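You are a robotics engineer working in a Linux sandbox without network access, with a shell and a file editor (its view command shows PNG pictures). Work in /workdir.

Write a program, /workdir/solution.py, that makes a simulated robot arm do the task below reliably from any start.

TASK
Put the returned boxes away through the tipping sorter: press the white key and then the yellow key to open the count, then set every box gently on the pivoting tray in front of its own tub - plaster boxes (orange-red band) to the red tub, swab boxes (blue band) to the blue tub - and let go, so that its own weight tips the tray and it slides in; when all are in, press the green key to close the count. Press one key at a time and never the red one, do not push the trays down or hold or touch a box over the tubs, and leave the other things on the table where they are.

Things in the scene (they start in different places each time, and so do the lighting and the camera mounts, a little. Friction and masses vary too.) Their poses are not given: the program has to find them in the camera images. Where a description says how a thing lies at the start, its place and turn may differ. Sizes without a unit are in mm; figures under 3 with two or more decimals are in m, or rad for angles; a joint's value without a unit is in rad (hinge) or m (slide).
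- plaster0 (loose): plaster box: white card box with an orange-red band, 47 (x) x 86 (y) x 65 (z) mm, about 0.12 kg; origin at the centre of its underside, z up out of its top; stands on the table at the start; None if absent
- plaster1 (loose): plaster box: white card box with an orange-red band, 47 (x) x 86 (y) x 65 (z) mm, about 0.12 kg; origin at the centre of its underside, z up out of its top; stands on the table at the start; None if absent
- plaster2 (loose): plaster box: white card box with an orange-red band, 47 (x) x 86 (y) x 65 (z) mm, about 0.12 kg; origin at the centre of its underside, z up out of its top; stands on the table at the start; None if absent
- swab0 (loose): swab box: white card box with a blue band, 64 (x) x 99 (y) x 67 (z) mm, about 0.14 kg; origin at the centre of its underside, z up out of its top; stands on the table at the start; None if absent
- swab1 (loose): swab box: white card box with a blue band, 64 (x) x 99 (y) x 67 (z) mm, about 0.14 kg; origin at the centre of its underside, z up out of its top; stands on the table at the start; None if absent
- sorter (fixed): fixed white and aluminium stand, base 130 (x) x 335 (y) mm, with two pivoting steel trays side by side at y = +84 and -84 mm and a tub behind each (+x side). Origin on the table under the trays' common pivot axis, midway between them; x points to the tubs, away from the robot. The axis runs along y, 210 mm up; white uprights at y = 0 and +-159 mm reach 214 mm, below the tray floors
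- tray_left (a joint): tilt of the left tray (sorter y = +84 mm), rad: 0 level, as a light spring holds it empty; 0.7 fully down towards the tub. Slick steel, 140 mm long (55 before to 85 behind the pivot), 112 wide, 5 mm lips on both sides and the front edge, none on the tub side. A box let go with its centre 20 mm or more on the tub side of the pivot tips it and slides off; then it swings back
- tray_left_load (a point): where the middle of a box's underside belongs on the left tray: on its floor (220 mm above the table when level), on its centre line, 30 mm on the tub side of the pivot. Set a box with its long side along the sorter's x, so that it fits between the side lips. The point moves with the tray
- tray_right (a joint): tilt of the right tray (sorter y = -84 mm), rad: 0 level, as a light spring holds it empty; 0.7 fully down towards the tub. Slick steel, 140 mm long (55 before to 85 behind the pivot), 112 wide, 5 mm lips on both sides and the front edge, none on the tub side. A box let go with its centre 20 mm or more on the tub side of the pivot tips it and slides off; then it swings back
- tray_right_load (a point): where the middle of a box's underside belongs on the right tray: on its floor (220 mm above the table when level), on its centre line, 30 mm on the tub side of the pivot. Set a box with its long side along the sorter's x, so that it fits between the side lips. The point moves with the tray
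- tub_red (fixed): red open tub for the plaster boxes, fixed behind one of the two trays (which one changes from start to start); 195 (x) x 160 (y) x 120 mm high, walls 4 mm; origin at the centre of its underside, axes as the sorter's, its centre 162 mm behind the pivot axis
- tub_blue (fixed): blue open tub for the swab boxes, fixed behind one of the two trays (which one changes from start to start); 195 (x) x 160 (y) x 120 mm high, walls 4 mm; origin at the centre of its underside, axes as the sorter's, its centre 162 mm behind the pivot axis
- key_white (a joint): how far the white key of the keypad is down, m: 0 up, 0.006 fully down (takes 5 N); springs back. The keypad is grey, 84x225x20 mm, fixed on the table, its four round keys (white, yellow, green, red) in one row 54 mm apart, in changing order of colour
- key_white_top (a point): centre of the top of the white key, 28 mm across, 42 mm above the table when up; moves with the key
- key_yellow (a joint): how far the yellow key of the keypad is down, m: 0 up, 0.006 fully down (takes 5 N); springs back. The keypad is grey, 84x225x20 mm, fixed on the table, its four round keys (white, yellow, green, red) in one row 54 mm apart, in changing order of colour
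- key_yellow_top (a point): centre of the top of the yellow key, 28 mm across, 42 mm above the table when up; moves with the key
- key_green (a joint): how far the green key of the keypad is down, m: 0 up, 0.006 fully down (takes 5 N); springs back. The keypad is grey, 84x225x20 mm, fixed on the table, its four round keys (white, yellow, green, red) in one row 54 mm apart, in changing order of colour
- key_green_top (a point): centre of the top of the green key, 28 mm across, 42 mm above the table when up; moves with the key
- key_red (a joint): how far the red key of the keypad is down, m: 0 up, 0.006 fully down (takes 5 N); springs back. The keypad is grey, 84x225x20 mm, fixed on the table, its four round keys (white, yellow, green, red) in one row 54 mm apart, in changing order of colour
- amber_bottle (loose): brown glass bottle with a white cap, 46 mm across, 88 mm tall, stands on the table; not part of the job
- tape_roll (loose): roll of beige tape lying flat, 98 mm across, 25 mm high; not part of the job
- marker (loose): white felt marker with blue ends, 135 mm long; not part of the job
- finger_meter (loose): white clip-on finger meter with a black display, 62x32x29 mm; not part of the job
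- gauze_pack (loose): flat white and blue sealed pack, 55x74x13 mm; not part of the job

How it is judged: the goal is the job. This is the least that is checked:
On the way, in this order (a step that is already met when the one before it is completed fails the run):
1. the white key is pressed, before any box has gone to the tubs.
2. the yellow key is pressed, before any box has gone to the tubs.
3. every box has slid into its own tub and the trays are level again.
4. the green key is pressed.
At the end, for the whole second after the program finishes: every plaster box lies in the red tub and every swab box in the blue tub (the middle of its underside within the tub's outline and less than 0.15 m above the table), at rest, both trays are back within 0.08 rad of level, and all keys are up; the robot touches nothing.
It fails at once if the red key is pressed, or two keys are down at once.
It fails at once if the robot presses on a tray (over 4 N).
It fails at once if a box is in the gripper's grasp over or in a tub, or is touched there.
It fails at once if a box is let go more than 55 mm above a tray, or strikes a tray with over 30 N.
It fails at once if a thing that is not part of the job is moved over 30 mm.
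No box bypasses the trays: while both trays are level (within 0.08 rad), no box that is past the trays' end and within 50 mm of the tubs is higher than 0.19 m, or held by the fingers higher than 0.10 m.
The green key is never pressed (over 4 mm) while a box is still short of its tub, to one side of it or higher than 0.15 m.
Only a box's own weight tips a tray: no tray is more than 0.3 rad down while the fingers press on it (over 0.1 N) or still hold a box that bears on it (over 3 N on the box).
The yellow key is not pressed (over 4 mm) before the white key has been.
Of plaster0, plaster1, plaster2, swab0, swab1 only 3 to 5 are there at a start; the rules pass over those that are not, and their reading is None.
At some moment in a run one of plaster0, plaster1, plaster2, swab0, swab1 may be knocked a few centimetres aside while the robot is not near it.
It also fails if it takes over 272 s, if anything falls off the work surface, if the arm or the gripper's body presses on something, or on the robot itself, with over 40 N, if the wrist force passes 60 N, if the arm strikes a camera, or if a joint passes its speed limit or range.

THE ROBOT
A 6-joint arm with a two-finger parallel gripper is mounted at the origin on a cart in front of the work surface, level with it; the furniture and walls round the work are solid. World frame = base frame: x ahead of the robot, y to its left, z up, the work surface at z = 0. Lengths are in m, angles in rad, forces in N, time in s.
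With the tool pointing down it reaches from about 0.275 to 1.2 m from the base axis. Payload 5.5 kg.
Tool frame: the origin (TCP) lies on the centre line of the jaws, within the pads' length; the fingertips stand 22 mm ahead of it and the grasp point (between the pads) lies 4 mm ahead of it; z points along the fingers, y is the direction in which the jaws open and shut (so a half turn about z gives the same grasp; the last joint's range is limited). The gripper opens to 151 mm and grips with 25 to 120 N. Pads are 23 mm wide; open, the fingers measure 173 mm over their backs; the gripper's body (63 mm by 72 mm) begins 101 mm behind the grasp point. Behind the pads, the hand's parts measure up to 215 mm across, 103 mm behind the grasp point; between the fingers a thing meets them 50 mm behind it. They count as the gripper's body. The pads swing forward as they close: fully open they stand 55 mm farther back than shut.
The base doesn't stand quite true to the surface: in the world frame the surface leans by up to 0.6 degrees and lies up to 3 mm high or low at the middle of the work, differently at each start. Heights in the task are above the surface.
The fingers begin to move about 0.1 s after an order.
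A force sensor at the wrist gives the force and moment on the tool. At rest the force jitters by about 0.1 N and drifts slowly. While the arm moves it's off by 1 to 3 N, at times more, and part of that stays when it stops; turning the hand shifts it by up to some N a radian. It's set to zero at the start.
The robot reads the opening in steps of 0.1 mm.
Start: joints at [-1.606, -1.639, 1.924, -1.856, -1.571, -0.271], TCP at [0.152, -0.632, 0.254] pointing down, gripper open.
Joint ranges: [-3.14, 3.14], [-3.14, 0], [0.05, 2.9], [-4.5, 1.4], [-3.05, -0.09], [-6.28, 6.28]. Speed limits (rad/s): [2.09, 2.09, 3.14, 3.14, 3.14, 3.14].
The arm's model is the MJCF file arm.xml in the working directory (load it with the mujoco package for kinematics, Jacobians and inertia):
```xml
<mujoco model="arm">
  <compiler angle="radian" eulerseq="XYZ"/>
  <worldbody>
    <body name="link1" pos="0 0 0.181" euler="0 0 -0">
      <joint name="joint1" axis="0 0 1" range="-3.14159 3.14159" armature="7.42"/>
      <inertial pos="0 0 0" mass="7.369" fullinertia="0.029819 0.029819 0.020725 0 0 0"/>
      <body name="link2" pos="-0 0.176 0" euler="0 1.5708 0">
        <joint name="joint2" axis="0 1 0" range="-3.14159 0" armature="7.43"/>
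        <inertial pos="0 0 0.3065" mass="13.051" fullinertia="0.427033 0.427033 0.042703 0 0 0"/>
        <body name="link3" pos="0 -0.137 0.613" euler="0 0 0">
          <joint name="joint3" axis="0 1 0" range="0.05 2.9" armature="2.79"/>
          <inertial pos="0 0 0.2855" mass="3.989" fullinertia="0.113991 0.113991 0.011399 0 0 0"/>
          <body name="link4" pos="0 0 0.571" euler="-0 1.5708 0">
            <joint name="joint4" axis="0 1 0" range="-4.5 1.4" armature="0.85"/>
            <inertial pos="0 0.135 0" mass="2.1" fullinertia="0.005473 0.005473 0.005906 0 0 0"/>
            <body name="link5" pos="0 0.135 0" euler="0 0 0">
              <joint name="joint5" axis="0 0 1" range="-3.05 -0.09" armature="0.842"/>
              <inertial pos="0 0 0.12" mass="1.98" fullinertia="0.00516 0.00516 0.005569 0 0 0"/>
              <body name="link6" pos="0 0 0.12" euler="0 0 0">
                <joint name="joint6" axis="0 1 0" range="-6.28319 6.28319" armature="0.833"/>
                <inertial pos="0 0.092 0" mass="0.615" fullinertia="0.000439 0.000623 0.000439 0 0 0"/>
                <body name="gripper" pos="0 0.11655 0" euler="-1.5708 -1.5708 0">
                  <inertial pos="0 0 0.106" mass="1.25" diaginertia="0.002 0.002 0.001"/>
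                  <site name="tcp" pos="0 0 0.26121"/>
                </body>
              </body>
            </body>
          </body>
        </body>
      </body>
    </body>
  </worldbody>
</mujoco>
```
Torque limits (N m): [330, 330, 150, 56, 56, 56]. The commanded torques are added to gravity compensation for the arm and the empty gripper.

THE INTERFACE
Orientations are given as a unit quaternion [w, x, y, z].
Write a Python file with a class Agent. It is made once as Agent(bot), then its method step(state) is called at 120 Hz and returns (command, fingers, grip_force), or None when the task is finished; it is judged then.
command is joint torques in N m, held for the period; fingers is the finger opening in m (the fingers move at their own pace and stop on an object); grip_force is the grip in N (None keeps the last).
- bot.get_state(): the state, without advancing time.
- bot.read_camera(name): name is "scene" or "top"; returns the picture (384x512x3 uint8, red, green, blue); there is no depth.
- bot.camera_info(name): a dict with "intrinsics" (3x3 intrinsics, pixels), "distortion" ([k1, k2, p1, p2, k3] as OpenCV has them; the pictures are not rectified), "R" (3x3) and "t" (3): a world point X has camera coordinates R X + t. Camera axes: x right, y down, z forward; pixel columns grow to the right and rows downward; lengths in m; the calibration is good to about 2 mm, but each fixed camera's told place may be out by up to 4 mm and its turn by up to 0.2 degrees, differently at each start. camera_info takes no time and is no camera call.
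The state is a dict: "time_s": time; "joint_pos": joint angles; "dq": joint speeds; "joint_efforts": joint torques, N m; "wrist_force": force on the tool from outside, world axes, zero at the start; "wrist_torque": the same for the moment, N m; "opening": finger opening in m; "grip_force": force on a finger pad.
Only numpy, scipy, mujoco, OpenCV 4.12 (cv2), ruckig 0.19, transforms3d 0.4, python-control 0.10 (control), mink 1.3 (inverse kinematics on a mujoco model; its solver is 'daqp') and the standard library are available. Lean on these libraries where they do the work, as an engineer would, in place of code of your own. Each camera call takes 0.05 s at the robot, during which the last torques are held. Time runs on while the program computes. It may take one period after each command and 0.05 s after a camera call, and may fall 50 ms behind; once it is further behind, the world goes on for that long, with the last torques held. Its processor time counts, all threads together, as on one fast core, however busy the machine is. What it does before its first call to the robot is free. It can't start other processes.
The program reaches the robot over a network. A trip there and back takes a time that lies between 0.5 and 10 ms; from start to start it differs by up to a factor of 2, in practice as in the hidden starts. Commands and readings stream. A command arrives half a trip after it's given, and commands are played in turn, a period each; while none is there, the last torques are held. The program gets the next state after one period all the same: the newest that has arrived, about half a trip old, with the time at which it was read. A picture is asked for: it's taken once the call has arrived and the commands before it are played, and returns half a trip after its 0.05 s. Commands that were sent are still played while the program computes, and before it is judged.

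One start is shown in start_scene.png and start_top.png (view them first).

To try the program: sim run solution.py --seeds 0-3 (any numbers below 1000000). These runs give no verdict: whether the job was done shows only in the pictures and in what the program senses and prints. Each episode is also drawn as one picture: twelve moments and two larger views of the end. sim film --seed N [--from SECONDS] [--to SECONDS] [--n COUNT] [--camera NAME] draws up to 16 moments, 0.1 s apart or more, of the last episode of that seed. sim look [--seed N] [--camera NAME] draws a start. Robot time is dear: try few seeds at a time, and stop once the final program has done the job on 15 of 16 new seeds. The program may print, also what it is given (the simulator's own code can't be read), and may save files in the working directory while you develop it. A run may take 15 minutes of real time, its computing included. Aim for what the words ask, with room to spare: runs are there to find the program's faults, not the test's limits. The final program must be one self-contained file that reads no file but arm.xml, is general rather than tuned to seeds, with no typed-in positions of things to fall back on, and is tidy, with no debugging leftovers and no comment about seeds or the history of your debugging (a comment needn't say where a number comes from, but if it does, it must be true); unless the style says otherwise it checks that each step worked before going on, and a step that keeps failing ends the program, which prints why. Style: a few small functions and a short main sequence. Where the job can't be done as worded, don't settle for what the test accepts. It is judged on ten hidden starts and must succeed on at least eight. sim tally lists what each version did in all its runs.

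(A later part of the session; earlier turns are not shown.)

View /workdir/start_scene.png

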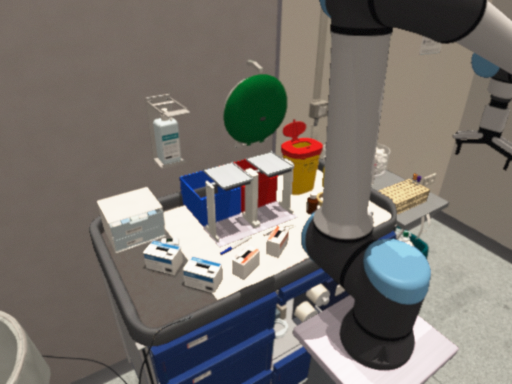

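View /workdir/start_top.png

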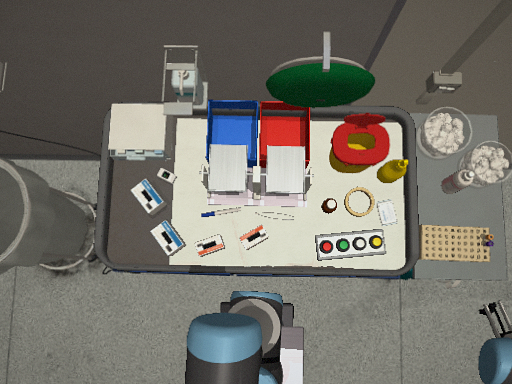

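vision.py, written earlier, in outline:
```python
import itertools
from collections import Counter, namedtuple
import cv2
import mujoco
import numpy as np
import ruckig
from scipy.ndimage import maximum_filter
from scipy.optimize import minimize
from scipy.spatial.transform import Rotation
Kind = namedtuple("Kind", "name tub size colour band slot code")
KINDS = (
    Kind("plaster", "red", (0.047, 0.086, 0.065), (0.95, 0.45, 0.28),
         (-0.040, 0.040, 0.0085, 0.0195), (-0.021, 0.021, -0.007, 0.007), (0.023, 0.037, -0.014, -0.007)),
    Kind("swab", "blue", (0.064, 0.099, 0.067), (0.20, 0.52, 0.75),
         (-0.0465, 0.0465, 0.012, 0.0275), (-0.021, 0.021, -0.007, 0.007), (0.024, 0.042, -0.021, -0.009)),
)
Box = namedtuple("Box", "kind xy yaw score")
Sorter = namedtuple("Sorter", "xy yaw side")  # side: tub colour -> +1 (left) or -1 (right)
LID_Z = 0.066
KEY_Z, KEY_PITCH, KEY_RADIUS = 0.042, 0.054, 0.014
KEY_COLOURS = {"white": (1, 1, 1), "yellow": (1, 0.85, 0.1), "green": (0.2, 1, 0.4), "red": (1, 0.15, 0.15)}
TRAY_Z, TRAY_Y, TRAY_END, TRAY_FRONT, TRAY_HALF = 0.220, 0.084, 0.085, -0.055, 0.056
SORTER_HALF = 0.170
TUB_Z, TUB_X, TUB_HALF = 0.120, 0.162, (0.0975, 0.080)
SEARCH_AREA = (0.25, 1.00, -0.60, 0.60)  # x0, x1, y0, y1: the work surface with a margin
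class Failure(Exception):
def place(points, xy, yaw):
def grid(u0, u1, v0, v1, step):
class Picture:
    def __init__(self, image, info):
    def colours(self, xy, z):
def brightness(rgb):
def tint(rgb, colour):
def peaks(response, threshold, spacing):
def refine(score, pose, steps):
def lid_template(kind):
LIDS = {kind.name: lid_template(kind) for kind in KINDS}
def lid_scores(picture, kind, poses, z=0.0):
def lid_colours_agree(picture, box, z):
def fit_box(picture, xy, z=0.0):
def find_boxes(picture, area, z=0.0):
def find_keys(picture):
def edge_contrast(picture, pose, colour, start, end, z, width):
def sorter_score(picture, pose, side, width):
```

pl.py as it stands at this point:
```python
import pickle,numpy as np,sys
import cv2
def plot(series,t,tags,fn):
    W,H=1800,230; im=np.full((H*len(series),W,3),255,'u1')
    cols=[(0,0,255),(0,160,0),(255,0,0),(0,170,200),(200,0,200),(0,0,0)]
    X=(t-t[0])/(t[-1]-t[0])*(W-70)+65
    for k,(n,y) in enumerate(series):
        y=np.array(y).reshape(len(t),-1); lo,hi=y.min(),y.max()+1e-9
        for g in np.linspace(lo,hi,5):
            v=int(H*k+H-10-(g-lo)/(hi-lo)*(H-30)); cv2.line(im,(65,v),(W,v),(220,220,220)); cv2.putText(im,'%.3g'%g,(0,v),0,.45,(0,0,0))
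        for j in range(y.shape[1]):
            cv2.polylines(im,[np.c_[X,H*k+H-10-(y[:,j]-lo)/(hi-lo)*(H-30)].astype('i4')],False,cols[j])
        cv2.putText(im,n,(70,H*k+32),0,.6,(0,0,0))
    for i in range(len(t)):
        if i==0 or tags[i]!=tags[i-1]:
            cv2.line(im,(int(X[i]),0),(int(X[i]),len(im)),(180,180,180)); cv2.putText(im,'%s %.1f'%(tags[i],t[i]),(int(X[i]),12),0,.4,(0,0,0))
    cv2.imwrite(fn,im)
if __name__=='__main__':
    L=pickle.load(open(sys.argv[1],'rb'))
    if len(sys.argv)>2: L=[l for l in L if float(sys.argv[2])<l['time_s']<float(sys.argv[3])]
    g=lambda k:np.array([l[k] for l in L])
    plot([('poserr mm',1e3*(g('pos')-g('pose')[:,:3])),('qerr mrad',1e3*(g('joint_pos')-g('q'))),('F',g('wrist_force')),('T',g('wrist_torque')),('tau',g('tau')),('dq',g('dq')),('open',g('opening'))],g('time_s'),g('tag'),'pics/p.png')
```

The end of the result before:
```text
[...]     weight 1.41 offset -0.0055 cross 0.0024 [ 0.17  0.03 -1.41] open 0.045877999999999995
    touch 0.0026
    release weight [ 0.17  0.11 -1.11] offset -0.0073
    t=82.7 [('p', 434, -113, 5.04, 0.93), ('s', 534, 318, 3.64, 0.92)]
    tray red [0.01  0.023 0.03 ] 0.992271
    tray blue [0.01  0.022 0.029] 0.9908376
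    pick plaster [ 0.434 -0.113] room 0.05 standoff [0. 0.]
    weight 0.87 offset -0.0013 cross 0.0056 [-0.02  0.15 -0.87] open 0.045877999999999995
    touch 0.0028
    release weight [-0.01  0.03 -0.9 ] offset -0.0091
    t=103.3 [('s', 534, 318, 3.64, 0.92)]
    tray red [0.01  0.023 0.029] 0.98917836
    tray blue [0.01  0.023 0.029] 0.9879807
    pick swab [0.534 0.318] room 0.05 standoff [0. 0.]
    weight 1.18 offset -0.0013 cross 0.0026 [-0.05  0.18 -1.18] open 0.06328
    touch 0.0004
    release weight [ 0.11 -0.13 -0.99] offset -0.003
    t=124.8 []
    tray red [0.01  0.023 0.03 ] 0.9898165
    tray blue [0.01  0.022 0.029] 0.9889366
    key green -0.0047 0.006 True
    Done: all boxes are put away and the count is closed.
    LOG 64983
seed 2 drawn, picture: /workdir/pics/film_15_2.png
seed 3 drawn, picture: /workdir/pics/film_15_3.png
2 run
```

View /workdir/pics/film_15_2.png

```bash
cd /workdir; cat > tubs.py <<'E'
import pickle,sys
from vision import *
rows=[]
for n in sys.argv[1:]:
    P,c=pickle.load(open(f'data/pics_{n}.pkl','rb')); S=find_sorter(Picture(P[0],c))
    ims=[Picture(p,c).colours(place(grid(-.08,.28,-.18,.18,.0012),S.xy,S.yaw),.12).astype('u1')[::-1,::-1] for p in P[2:]][-6:]
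    rows.append(np.hstack(ims+[ims[0]*0]*(6-len(ims))))
cv2.imwrite('pics/a.png',np.vstack(rows)[...,::-1])
E
python tubs.py 507f0 64983; python pl.py data/log_507f0.pkl 18 44; sim film --seed 2 --from 36.5 --to 38.7 --n 12
```

View /workdir/pics/a.png

View /workdir/pics/p.png

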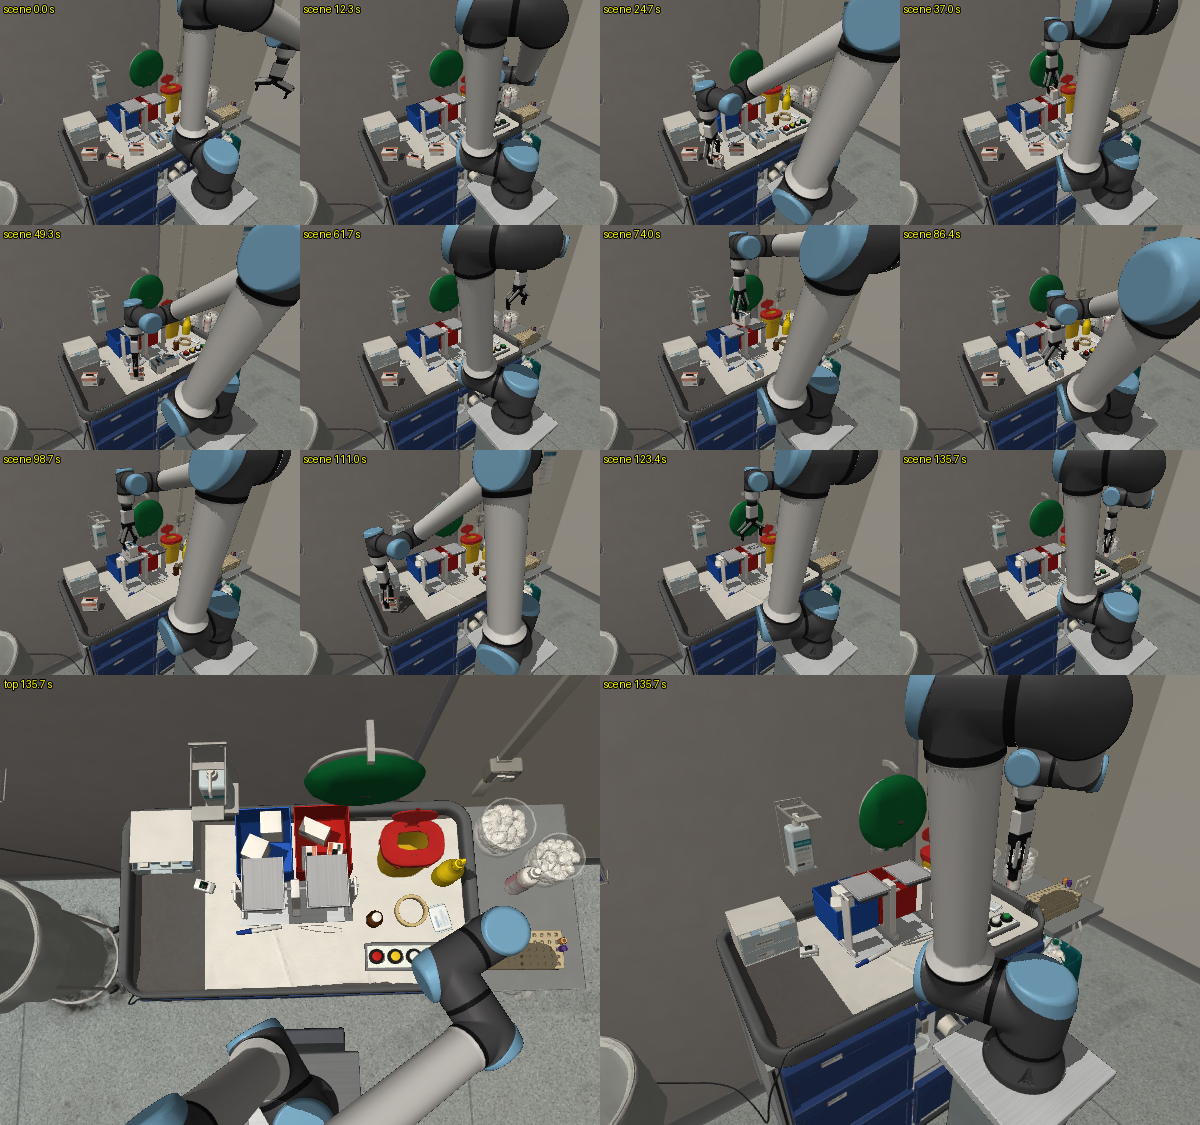

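```text
picture: /workdir/pics/part_1_2.png
```

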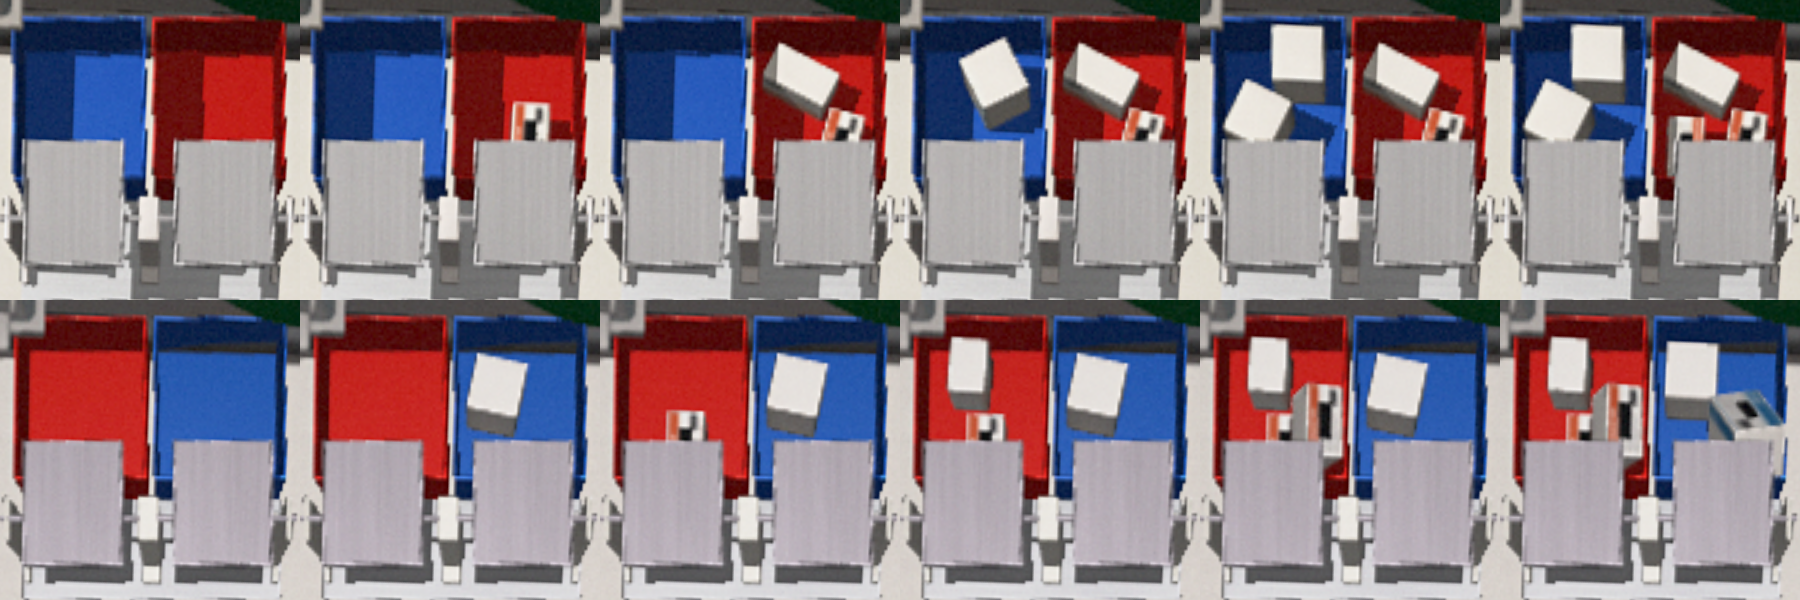

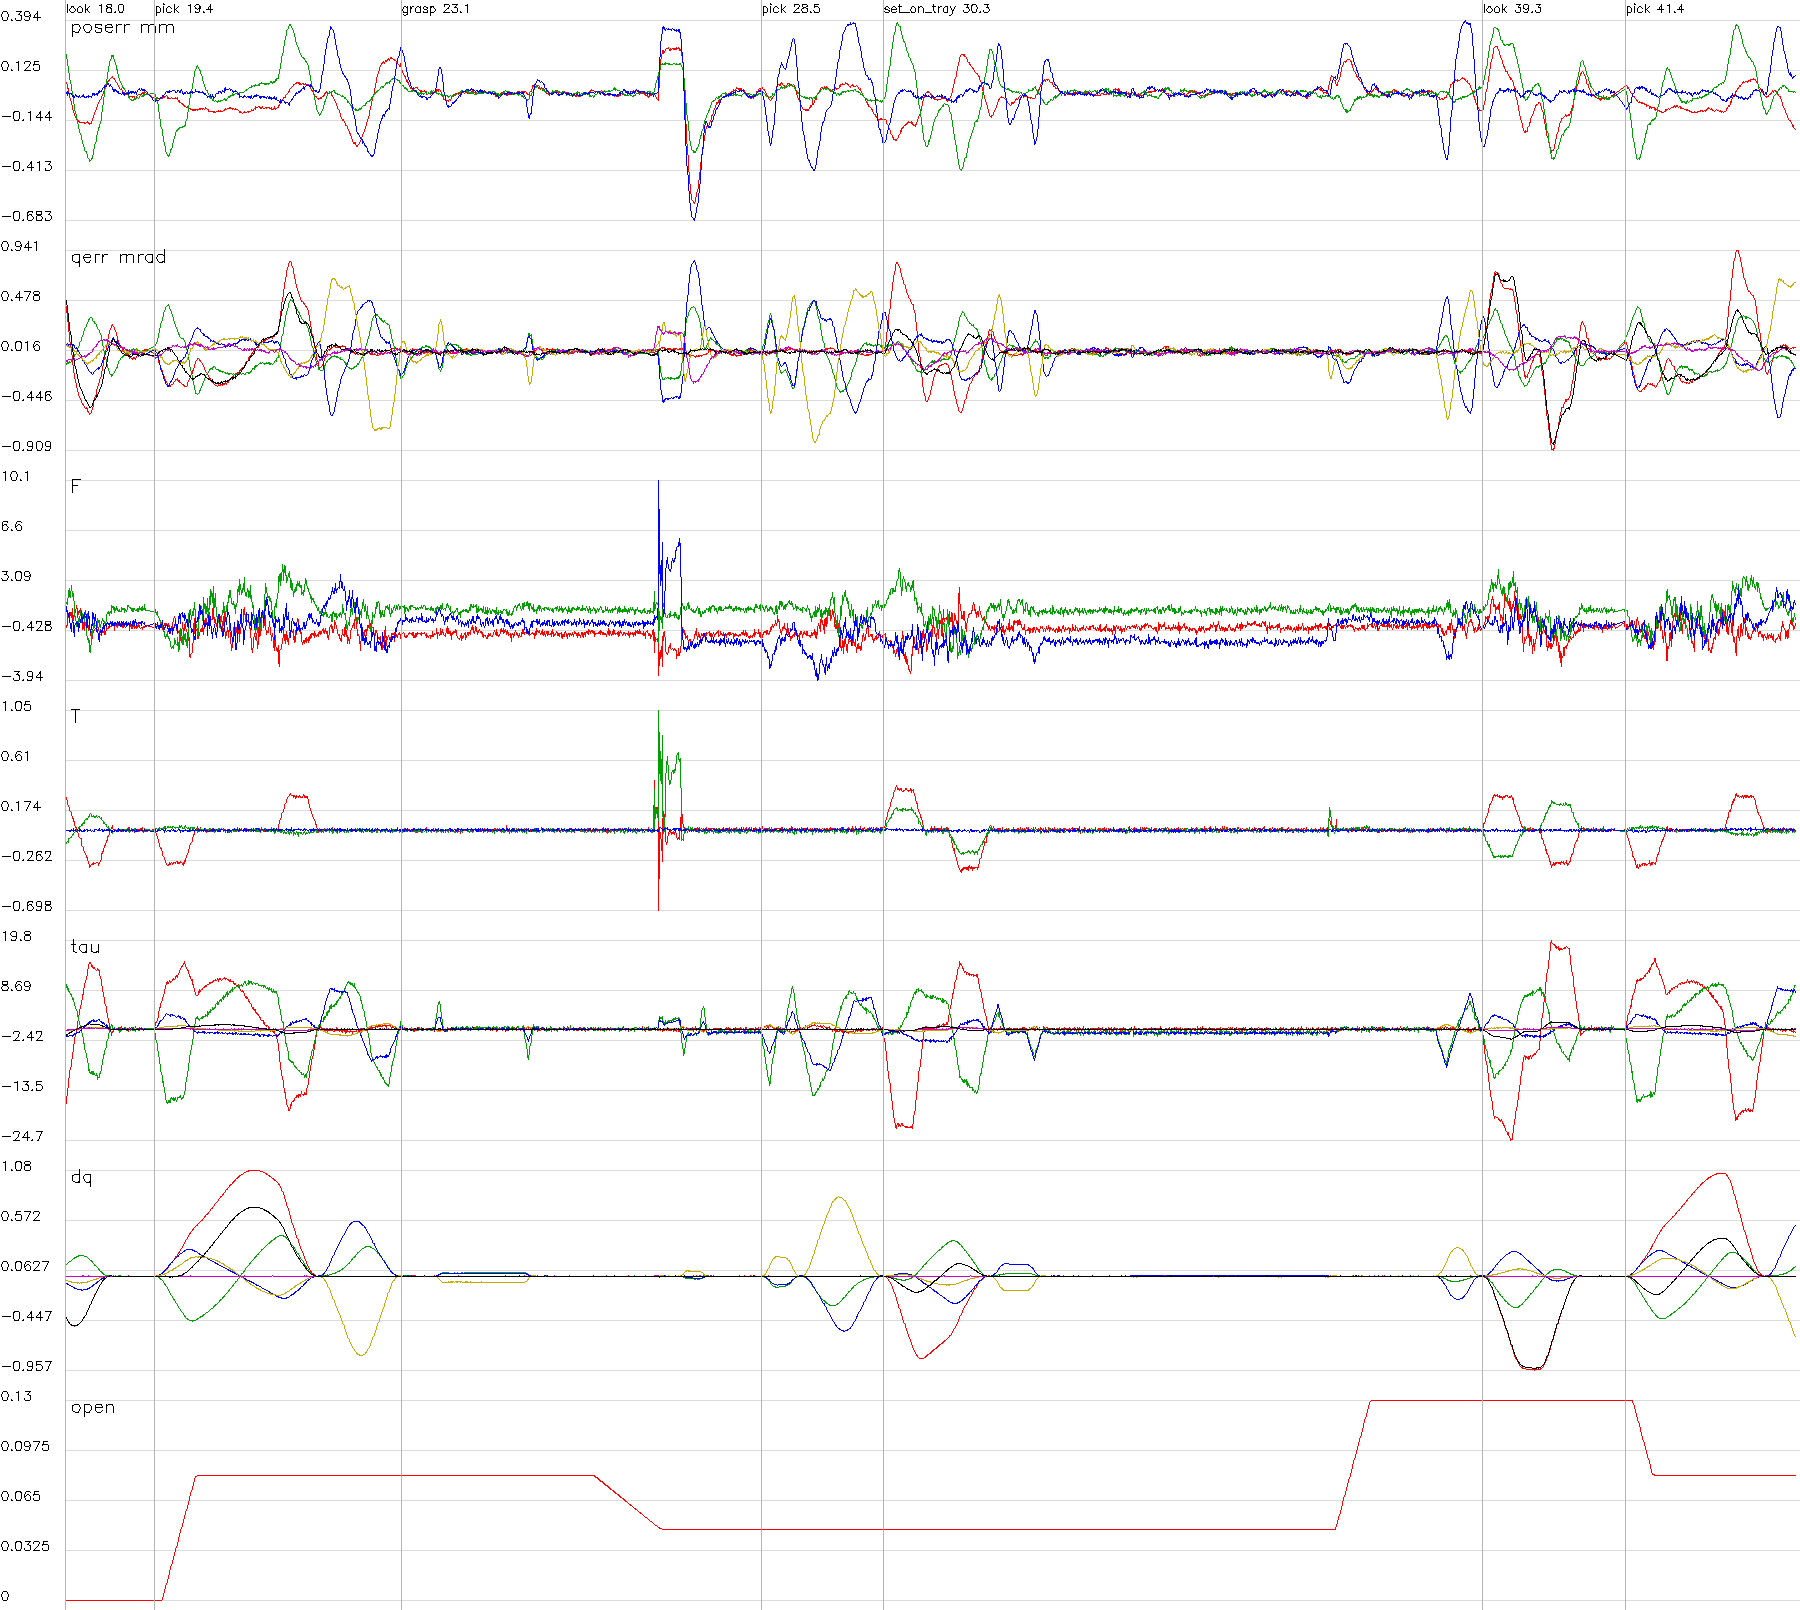

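View /workdir/pics/part_1_2.png

```bash
cd /workdir; cat > exp.py <<'E'

class Agent(Agent):
    def run(s):
        a=s.arm
        yield from s.survey()
        _,B=yield from s.look(s.table_boxes)
        B=sorted(B,key=lambda b:-min([np.linalg.norm(b.xy-o.xy) for o in B if o is not b]))[:2]
        for b,d in zip(B,(0,0.012)):
            w=b.kind.size[0]; yaw=nearest_turn(b.yaw,0); xy=place((-d,0),b.xy,yaw); z=GRIP_Z+tip_ahead(w)
            a.fingers=w+.034
            yield from a.move([*xy,CARRY_Z,yaw]); yield from a.move_z(.1)
            yield from s.grasp(z,w)
            yield from a.move_z(.15); y2=yaw-np.pi*np.sign(yaw); yield from a.move([*xy,.15,y2]); yield from a.move_z(z+.006)
            w0=yield from a.wrench(.5); yield from a.move_z(z,.01); yield from a.set_fingers(w+.03); w0=w0-(yield from a.wrench(.5))
            print('turned',w0[0].round(2),(w0[1]@down(y2)/w0[0,2]).round(4))
            _,C=yield from s.look(s.table_boxes)
            c=min(C,key=lambda c:np.linalg.norm(c.xy-b.xy))
            print('commanded',d,'true offset',(local(b.xy-c.xy,0,yaw)/2).round(4),'yaw',round(yaw,2),'cam err world',((b.xy+c.xy)/2-xy).round(4))
E
cat vision.py motion.py main.py exp.py > e.py; sim run e.py --seeds 4-6 | grep -v drawn
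```

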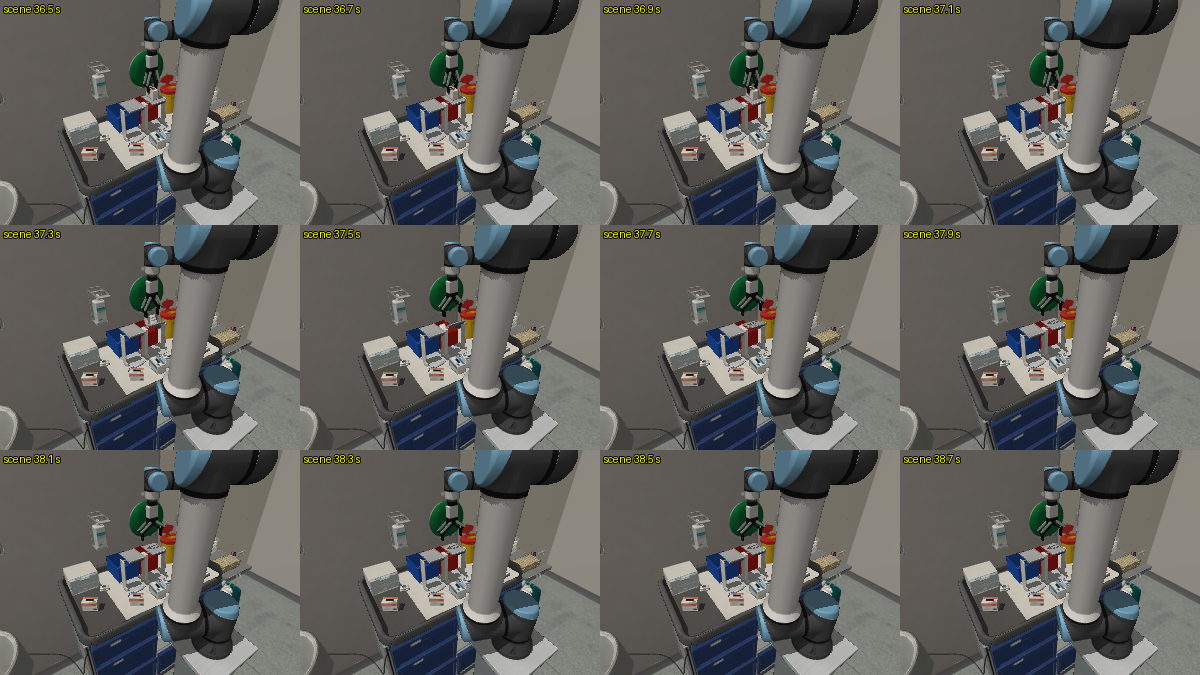

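```text
seed 4: ran (48.41 s, 0.33 s of it while the program computed)
  peaks (forces smoothed over 0.04 s; joint_speed as a share of its limit): {'wrist_N': 7.95, 'joint_speed': 0.64}
  printed:
    weight 1.35 offset -0.0022 cross 0.001 [ 0.01  0.04 -1.35] open 0.046217
    turned [-0.13 -0.08 -1.29] [-0.0052  0.0034 -0.0011]
    commanded 0 true offset [0.0011 0.0011] yaw -1.53 cam err world [-0.0012  0.001 ]
    weight 1.29 offset 0.0121 cross -0.0001 [ 0.02  0.07 -1.29] open 0.06350599999999999
    turned [ 0.03 -0.01 -1.37] [-0.0016  0.0114  0.001 ]
    commanded 0.012 true offset [0.0138 0.0013] yaw -1.43 cam err world [-0.0015  0.0016]
seed 5: ran (49.0 s, 0.58 s of it while the program computed)
  peaks (forces smoothed over 0.04 s; joint_speed as a share of its limit): {'wrist_N': 7.57, 'joint_speed': 0.66}
  printed:
    weight 1.3 offset 0.0097 cross 0.0096 [-0.16 -0.03 -1.3 ] open 0.046104
    turned [-0.13  0.17 -1.47] [0.0097 0.0015 0.002 ]
    commanded 0 true offset [0.0006 0.0004] yaw 0.74 cam err world [-0.0002 -0.0007]
    weight 1.09 offset 0.0232 cross 0.0061 [ 0.06  0.18 -1.09] open 0.046104
    The box hangs off centre or did not come up; setting it down again.
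    turned [ 0.28 -0.18 -0.75] [-0.0054  0.1172  0.0076]
    commanded 0.012 true offset [ 0.0119 -0.0001] yaw -1.21 cam err world [ 0.0001 -0.    ]
seed 6: ran (48.78 s, 0.05 s of it while the program computed)
  peaks (forces smoothed over 0.04 s; joint_speed as a share of its limit): {'wrist_N': 6.85, 'joint_speed': 0.53}
  printed:
    weight 1.35 offset 0.0015 cross -0.0014 [ 0.02 -0.09 -1.35] open 0.046217
    turned [-0.07  0.09 -1.48] [ 0.0014 -0.0071  0.0023]
    commanded 0 true offset [-0.0025  0.0013] yaw 0.06 cam err world [ 0.0025 -0.0011]
    weight 1.59 offset 0.0107 cross 0.0016 [ 0.31  0.1  -1.59] open 0.06350599999999999
    turned [-0.08 -0.14 -1.58] [-0.0002  0.008  -0.0002]
    commanded 0.012 true offset [ 0.0107 -0.0001] yaw -0.13 cam err world [ 0.0013 -0.    ]
3 run
```

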